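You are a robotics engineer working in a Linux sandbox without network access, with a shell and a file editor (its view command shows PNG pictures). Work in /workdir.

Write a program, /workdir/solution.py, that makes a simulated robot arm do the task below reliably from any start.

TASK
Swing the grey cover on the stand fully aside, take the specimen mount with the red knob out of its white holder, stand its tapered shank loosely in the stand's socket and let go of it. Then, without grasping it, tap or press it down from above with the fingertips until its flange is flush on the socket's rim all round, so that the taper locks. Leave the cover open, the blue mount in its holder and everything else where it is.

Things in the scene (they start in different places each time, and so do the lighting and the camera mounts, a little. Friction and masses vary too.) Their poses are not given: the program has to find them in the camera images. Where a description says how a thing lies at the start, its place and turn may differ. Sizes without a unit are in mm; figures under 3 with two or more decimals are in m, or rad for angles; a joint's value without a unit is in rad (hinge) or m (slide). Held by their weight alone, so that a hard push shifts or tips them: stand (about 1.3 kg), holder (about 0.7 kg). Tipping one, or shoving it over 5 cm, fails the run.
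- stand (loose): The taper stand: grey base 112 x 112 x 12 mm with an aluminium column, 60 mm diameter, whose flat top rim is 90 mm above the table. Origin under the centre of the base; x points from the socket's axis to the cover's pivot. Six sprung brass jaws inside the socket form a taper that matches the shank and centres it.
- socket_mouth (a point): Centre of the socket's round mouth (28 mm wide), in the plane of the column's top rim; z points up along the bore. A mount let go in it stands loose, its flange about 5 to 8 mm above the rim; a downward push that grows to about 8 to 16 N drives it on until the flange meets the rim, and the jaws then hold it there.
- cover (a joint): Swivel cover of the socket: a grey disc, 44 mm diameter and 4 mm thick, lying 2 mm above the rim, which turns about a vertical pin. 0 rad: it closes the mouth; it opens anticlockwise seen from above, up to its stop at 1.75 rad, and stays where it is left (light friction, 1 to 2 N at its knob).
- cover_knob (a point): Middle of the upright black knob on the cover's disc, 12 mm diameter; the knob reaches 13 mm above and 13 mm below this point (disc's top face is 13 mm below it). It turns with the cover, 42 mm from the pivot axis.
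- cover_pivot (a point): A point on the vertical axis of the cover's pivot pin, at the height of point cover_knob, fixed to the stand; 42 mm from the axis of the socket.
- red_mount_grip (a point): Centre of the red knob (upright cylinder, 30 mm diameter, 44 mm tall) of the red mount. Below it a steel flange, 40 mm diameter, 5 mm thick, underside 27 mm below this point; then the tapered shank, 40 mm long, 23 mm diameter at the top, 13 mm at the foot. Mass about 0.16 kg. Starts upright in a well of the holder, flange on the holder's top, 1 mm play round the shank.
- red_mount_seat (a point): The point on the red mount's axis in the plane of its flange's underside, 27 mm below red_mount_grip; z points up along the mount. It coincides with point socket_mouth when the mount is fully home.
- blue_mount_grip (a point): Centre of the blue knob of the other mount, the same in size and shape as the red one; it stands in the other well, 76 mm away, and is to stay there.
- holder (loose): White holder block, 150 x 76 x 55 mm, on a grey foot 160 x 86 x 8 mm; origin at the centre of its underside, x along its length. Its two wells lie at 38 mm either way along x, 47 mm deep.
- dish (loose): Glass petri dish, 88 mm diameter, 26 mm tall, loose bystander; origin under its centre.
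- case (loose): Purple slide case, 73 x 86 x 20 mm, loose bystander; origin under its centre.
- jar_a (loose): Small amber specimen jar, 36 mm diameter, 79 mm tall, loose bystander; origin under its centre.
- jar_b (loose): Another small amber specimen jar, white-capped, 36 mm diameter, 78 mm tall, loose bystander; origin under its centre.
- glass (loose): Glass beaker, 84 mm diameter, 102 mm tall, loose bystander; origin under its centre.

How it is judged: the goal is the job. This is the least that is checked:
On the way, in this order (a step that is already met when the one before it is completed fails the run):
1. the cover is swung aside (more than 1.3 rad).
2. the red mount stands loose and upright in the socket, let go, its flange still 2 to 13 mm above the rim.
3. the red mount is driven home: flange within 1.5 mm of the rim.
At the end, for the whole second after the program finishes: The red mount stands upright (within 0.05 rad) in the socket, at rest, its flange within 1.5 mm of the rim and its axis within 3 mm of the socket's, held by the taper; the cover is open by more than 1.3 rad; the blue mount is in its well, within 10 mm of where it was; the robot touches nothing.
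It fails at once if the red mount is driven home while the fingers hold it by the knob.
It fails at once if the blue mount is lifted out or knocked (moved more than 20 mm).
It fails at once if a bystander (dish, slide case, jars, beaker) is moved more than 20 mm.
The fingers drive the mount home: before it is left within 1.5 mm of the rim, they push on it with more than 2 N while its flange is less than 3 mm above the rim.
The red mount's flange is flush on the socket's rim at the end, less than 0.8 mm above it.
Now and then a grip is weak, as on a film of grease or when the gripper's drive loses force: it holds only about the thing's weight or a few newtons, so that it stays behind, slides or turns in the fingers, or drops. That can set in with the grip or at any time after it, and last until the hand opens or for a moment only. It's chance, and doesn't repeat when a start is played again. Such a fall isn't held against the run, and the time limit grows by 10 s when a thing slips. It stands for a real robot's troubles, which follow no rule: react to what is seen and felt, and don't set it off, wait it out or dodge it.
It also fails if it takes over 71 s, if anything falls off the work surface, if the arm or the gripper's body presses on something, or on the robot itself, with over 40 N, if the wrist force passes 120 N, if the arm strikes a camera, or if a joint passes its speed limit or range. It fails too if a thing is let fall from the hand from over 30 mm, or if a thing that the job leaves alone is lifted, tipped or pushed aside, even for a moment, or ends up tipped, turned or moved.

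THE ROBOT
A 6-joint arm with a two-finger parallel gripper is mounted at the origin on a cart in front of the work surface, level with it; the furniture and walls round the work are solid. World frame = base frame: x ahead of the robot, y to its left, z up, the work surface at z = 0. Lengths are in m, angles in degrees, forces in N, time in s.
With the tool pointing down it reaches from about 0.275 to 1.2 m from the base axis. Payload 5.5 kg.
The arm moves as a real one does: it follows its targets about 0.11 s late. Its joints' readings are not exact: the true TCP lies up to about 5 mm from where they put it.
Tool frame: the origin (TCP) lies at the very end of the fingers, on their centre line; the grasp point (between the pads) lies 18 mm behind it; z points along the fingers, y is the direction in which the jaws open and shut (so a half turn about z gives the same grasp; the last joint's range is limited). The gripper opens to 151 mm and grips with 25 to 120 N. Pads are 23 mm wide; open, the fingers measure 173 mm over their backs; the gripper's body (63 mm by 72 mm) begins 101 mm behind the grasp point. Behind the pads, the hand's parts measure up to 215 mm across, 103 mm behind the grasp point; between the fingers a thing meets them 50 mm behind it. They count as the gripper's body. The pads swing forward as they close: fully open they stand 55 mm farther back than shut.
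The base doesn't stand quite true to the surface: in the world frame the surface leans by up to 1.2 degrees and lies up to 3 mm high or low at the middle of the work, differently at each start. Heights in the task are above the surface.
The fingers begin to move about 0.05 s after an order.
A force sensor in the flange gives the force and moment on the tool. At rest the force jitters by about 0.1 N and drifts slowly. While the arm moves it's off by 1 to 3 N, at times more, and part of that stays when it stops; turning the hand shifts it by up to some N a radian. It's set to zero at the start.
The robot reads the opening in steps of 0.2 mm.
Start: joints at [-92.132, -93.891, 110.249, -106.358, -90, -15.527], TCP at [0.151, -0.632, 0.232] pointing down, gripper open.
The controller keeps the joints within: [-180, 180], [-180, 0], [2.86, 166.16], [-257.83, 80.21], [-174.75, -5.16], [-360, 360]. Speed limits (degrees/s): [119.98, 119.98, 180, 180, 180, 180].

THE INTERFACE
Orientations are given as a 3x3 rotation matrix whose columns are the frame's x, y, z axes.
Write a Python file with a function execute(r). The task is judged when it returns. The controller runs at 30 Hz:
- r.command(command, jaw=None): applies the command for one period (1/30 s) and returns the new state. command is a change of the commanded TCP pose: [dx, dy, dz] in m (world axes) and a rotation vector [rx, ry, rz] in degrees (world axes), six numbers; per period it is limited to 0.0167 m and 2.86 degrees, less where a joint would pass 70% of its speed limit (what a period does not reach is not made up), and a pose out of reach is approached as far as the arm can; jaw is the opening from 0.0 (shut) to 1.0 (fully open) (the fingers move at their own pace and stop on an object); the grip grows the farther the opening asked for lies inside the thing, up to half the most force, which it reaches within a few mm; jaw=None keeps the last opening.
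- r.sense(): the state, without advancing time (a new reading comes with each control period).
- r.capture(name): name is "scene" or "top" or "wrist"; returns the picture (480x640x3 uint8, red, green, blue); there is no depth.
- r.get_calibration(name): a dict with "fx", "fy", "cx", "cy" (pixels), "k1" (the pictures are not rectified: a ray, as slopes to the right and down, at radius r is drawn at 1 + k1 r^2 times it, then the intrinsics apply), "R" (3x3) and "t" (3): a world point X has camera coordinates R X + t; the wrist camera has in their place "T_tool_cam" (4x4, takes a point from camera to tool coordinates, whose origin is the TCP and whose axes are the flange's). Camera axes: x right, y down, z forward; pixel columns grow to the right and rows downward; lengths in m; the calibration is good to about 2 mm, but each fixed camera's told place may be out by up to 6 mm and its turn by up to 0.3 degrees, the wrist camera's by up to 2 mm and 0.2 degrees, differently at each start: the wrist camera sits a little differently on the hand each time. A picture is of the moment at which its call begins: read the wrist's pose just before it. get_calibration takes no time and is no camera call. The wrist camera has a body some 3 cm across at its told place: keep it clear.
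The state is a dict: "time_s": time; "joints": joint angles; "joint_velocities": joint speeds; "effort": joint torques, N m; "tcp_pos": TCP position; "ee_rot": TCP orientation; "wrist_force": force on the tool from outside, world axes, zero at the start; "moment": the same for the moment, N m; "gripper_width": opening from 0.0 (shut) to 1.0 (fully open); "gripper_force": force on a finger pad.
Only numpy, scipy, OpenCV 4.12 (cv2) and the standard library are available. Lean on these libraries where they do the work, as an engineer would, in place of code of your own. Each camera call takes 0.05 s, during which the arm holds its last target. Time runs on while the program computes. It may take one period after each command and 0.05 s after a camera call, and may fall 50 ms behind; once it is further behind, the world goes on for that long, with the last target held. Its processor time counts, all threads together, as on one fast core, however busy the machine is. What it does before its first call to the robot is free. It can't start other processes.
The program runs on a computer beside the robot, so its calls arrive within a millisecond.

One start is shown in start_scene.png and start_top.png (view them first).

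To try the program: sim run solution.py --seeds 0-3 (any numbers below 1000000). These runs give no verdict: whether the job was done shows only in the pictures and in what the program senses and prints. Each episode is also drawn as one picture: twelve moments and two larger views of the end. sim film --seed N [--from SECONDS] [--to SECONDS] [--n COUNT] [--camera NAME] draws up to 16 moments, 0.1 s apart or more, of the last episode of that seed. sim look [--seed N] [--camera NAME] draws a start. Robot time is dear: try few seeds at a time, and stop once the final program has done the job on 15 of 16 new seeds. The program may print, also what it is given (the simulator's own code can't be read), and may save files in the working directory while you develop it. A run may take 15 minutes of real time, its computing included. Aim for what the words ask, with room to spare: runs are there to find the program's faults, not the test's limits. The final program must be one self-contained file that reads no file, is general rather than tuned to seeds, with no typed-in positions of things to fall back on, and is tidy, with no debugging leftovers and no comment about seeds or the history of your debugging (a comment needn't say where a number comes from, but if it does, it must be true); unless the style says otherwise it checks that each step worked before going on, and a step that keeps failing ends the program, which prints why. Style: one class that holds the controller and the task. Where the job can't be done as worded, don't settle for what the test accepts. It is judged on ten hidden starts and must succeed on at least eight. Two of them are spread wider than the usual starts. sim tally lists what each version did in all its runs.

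View /workdir/start_scene.png

View /workdir/start_top.png

```bash
cd /workdir; ls -la; sim --help; sim run --help; sim look --help; sim film --help; nproc; python3 -V
```

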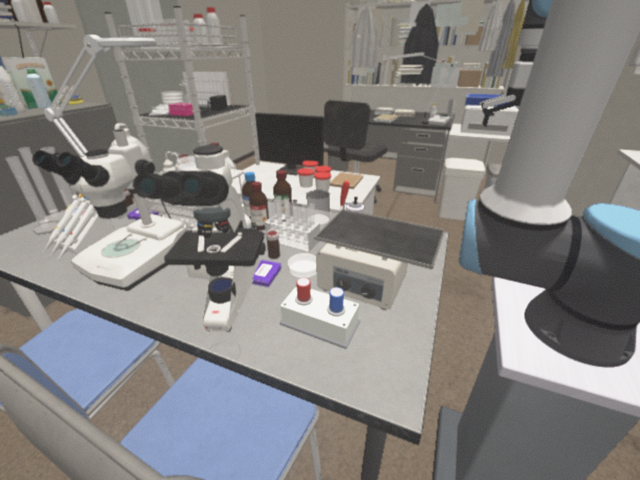

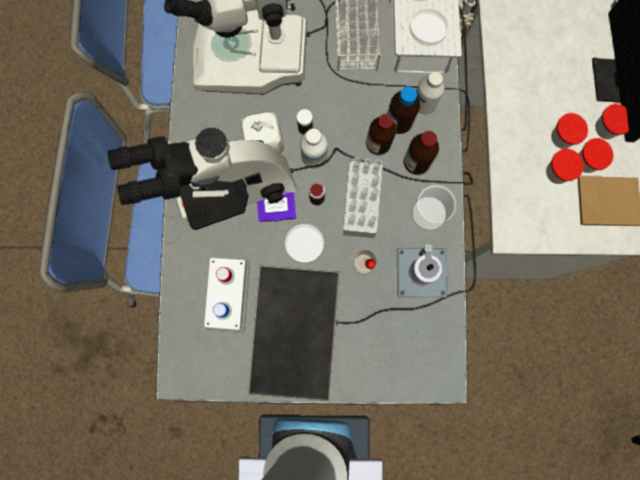

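```text
total 948
drwxr-xr-x  3 agent agent   4096 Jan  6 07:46 .
drwxr-xr-x 23 root  root    4096 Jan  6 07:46 ..
drwxr-xr-x  2 agent agent   4096 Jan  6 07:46 pics
-rw-r--r--  1 agent agent 490478 Jan  1  1970 start_scene.png
-rw-r--r--  1 agent agent 465127 Jan  1  1970 start_top.png
usage: sim [-h] {run,look,film,tally} ...

positional arguments:
  {run,look,film,tally}

options:
  -h, --help            show this help message and exit
usage: sim run [-h] [--seeds SEEDS] [--film] program

positional arguments:
  program

options:
  -h, --help     show this help message and exit
  --seeds SEEDS
  --film
usage: sim look [-h] [--seed SEED] [--camera CAMERA]

options:
  -h, --help       show this help message and exit
  --seed SEED
  --camera CAMERA
usage: sim film [-h] [--seed SEED] [--from START] [--to STOP] [--n N]
                [--camera CAMERA]

options:
  -h, --help       show this help message and exit
  --seed SEED
  --from START
  --to STOP
  --n N
  --camera CAMERA
4
Python 3.13.15
```

```bash
cd /workdir; for s in 1 2 3 4 5 6; do sim look --seed $s --camera top; done; sim look --seed 1 --camera wrist; sim look --seed 1 --camera scene; ls pics; sim tally
```

```text
picture: /workdir/pics/look_1.png
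picture: /workdir/pics/look_2.png
picture: /workdir/pics/look_3.png
picture: /workdir/pics/look_4.png
picture: /workdir/pics/look_5.png
picture: /workdir/pics/look_6.png
picture: /workdir/pics/look_7.png
picture: /workdir/pics/look_8.png
look_1.png
look_2.png
look_3.png
look_4.png
look_5.png
look_6.png
look_7.png
look_8.png
no runs yet
```

```bash
cd /workdir; cat > mont.py <<'E'
import sys,cv2,numpy as np
out=sys.argv[1];nc=int(sys.argv[2]);ims=[cv2.imread(f) for f in sys.argv[3:]]
h,w=ims[0].shape[:2]
ims=[cv2.resize(i,(w,h)) for i in ims]
while len(ims)%nc: ims.append(np.zeros_like(ims[0]))
cv2.imwrite(out,np.vstack([np.hstack(ims[i:i+nc]) for i in range(0,len(ims),nc)]))
E
python3 mont.py m.png 3 pics/look_[1-8].png
```

View /workdir/m.png

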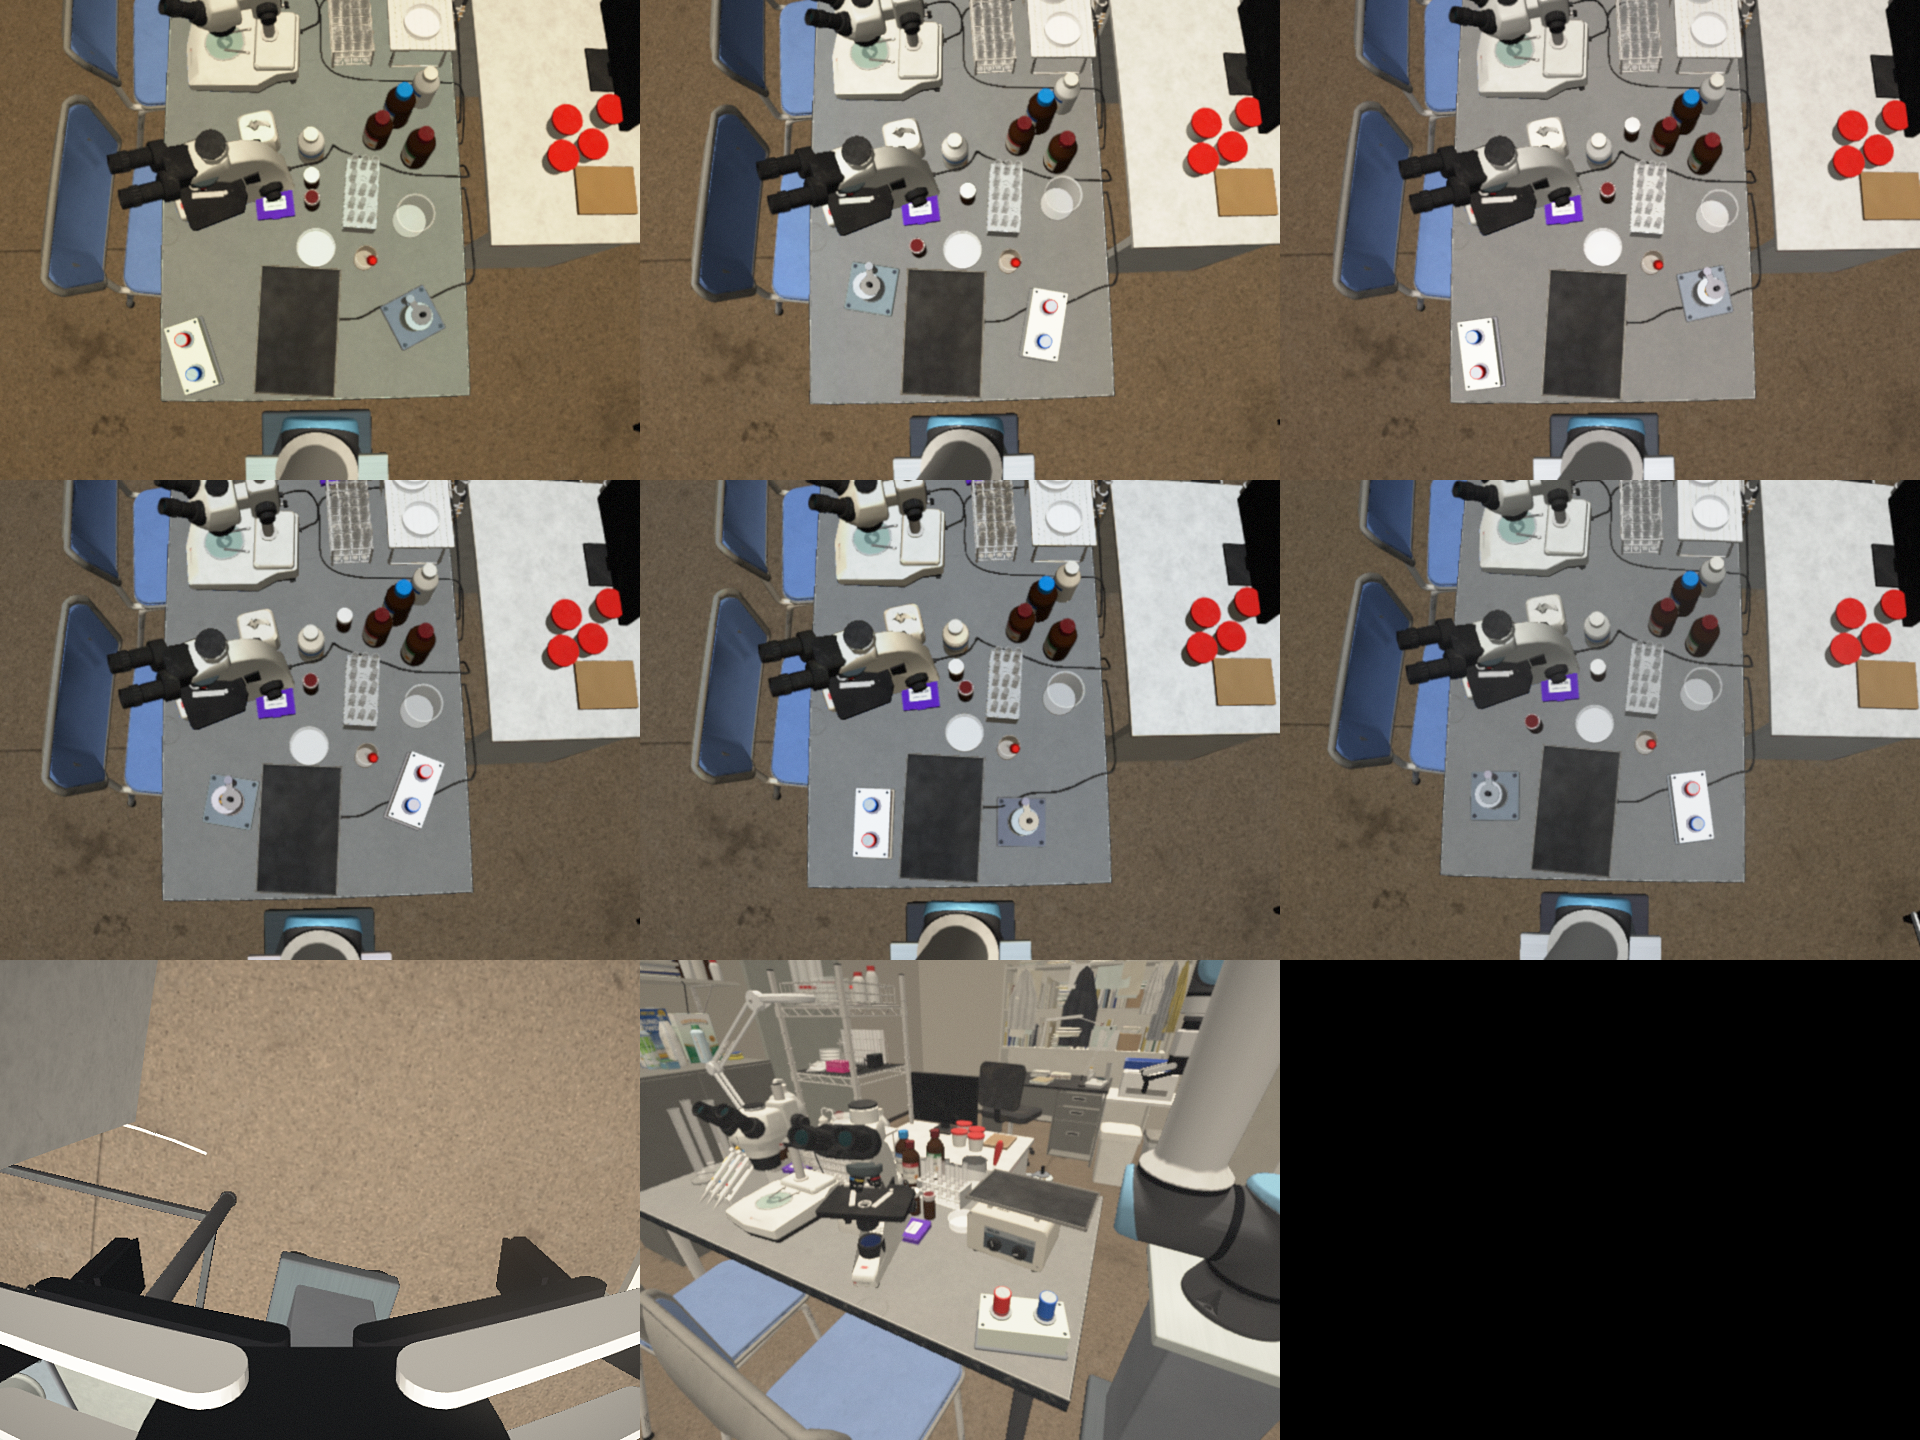

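```bash
cd /workdir; mkdir -p d; cat > e0.py <<'E'
import numpy as np,cv2,pickle
def execute(r):
    np.set_printoptions(precision=4,suppress=True)
    print(r.sense())
    for n in ("scene","top","wrist"):
        print(n,r.get_calibration(n))
        cv2.imwrite(f"d/e0_{n}.png",r.capture(n)[...,::-1])
    pickle.dump({n:r.get_calibration(n) for n in ("scene","top","wrist")},open("d/cal1.pk","wb"))
    ims=[]
    for j in (0.4,0.19,0.0):
        for i in range(30):
            s=r.command([0]*6,j)
            if i%3==0: print(round(s["time_s"],2),round(s["gripper_width"],3),s["gripper_force"],s["tcp_pos"],s["wrist_force"])
        cv2.imwrite(f"d/e0_w{j}.png",r.capture("wrist")[...,::-1])
E
sim run e0.py --seeds 1; ls d pics; python3 mont.py m.png 2 d/e0_w*.png
```

View /workdir/m.png

```text
seed 1: ran (4.6 s)
  peaks (forces smoothed over 0.04 s; joint_speed as a share of its limit): {'wrist_N': 0.27, 'joint_speed': 0.0}
  printed:
    {'time_s': 0.0, 'joints': array([ -92.1316,  -93.8905,  110.2486, -106.3583,  -90.0001,  -15.527 ]), 'joint_velocities': array([ 0.002 ,  0.0099, -0.126 , -0.0299,  0.2469,  0.157 ]), 'effort': array([  0.7598, -40.5335, -47.1268,  -4.519 ,   0.0797,   0.0145]), 'tcp_pos': array([ 0.1506, -0.6323,  0.232 ]), 'ee_rot': array([[ 0.2317, -0.9728, -0.    ],
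           [-0.9728, -0.2317, -0.    ],
           [ 0.    ,  0.    , -1.    ]]), 'wrist_force': array([0., 0., 0.]), 'moment': array([0.0099, 0.0066, 0.0037]), 'gripper_force': 0.0, 'gripper_width': 0.9994827586206897}
    scene {'fx': 318.4907571888984, 'fy': 318.4907571888984, 'cx': 313.3864135826403, 'cy': 238.8537045192115, 'k1': -0.008934122189691288, 'R': array([[-0.8994, -0.4369,  0.0115],
           [-0.2337,  0.4585, -0.8574],
           [ 0.3693, -0.7739, -0.5145]]), 't': array([0.5811, 0.2159, 0.6529])}
    top {'fx': 614.4037025576812, 'fy': 614.4037025576812, 'cx': 320.12341856056076, 'cy': 249.43336293863044, 'k1': -0.1884000921948931, 'R': array([[-0.0191, -0.9998,  0.0056],
           [-0.9929,  0.0183, -0.1173],
           [ 0.1172, -0.0078, -0.9931]]), 't': array([0.0015, 0.6054, 1.3258])}
    wrist {'fx': 445.14300795288614, 'fy': 445.14300795288614, 'cx': 318.9227160326183, 'cy': 237.73057822922837, 'k1': -0.09403335664820314, 'T_tool_cam': array([[ 0.0006, -0.953 , -0.3031,  0.082 ],
           [ 1.    ,  0.0002,  0.0011, -0.0023],
           [-0.001 , -0.3031,  0.953 , -0.2232],
           [ 0.    ,  0.    ,  0.    ,  1.    ]])}
    0.18 0.999 0.0 [ 0.1506 -0.6323  0.232 ] [0.0531 0.0509 0.0461]
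    0.28 0.947 0.0 [ 0.1506 -0.6323  0.232 ] [ 0.0444 -0.0193 -0.0275]
    0.38 0.859 0.0 [ 0.1506 -0.6323  0.232 ] [ 0.0071  0.1435 -0.1339]
    0.48 0.747 0.0 [ 0.1506 -0.6323  0.232 ] [-0.0056 -0.0389 -0.071 ]
    0.58 0.617 0.0 [ 0.1506 -0.6323  0.232 ] [-0.0734  0.0629 -0.1292]
    0.68 0.498 0.0 [ 0.1506 -0.6323  0.232 ] [ 0.176   0.2185 -0.3164]
    0.78 0.403 0.0 [ 0.1506 -0.6323  0.232 ] [-0.0584  0.0797 -0.0855]
    0.88 0.4 0.0 [ 0.1506 -0.6323  0.232 ] [-0.0766  0.151  -0.1101]
    0.98 0.4 0.0 [ 0.1506 -0.6323  0.232 ] [-0.1388  0.1724 -0.0312]
    1.08 0.4 0.0 [ 0.1506 -0.6323  0.232 ] [-0.0061  0.1002 -0.0033]
    1.23 0.4 0.0 [ 0.1506 -0.6323  0.232 ] [-0.1909  0.0473 -0.0891]
    1.33 0.322 0.0 [ 0.1506 -0.6323  0.232 ] [-0.0856  0.1292 -0.0558]
    1.43 0.217 0.0 [ 0.1506 -0.6323  0.232 ] [ 0.1492  0.1256 -0.1872]
    1.53 0.191 0.0 [ 0.1506 -0.6323  0.232 ] [-0.1477  0.0987  0.1384]
    1.63 0.191 0.0 [ 0.1506 -0.6323  0.232 ] [-0.0479  0.2929  0.0824]
    1.73 0.191 0.0 [ 0.1506 -0.6323  0.232 ] [0.0705 0.1883 0.1243]
    1.83 0.191 0.0 [ 0.1506 -0.6323  0.232 ] [-0.094  -0.0429 -0.0831]
    1.93 0.191 0.0 [ 0.1506 -0.6323  0.232 ] [-0.0171 -0.0507 -0.1063]
    2.03 0.191 0.0 [ 0.1506 -0.6323  0.232 ] [0.0534 0.0726 0.1006]
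    2.13 0.191 0.0 [ 0.1506 -0.6323  0.232 ] [-0.1098  0.1165  0.1526]
    2.28 0.191 0.0 [ 0.1506 -0.6323  0.232 ] [0.0784 0.119  0.0378]
    2.38 0.113 0.0 [ 0.1506 -0.6323  0.232 ] [ 0.0498 -0.0012 -0.0493]
    2.48 0.009 0.0 [ 0.1506 -0.6323  0.232 ] [-0.1493  0.2596 -0.1012]
    2.58 0.0 0.0 [ 0.1506 -0.6323  0.232 ] [-0.1739  0.1343  0.146 ]
    2.68 0.0 0.0 [ 0.1506 -0.6323  0.232 ] [0.0918 0.0841 0.0894]
    2.78 0.0 0.0 [ 0.1506 -0.6323  0.232 ] [-0.0126  0.2151  0.1456]
    2.88 0.0 0.0 [ 0.1506 -0.6323  0.232 ] [-0.2734  0.1737  0.1182]
    2.98 0.0 0.0 [ 0.1506 -0.6323  0.232 ] [-0.1789  0.1999  0.0374]
    3.08 0.0 0.0 [ 0.1506 -0.6323  0.232 ] [ 0.0728 -0.0127  0.0788]
    3.18 0.0 0.0 [ 0.1506 -0.6323  0.232 ] [-0.074   0.2786  0.091 ]
seed 1 drawn, picture: /workdir/pics/film_1_1.png
1 run
d:
cal1.pk
e0_scene.png
e0_top.png
e0_w0.0.png
e0_w0.19.png
e0_w0.4.png
e0_wrist.png

pics:
film_1_1.png
look_1.png
look_2.png
look_3.png
look_4.png
look_5.png
look_6.png
look_7.png
look_8.png
```

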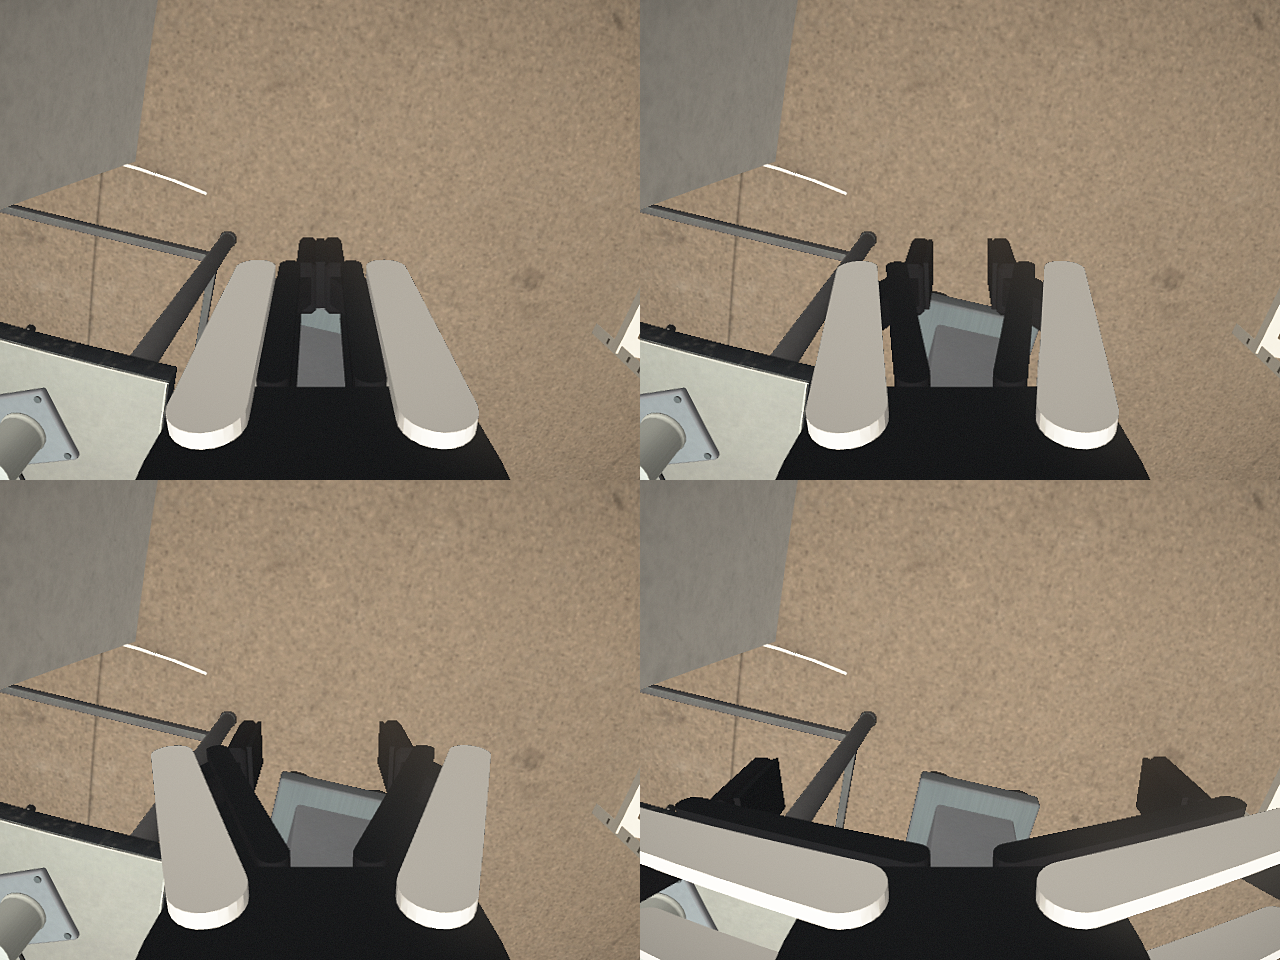

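```bash
cd /workdir; mkdir -p tops; for s in $(seq 1 40); do f=$(sim look --seed $s --camera top | awk '{print $2}'); cp $f tops/$s.png; done; python3 - <<'E'
import cv2,numpy as np
ims=[cv2.imread(f'tops/{s}.png')[170:410,140:490] for s in range(1,41)]
cv2.imwrite('m.png',np.vstack([np.hstack(ims[i:i+5]) for i in range(0,40,5)]))
im=cv2.imread('d/e0_top.png')[180:410,140:490]
cv2.imwrite('m2.png',cv2.resize(im,None,fx=4,fy=4,interpolation=cv2.INTER_CUBIC))
E
```

View /workdir/m.png

View /workdir/m2.png

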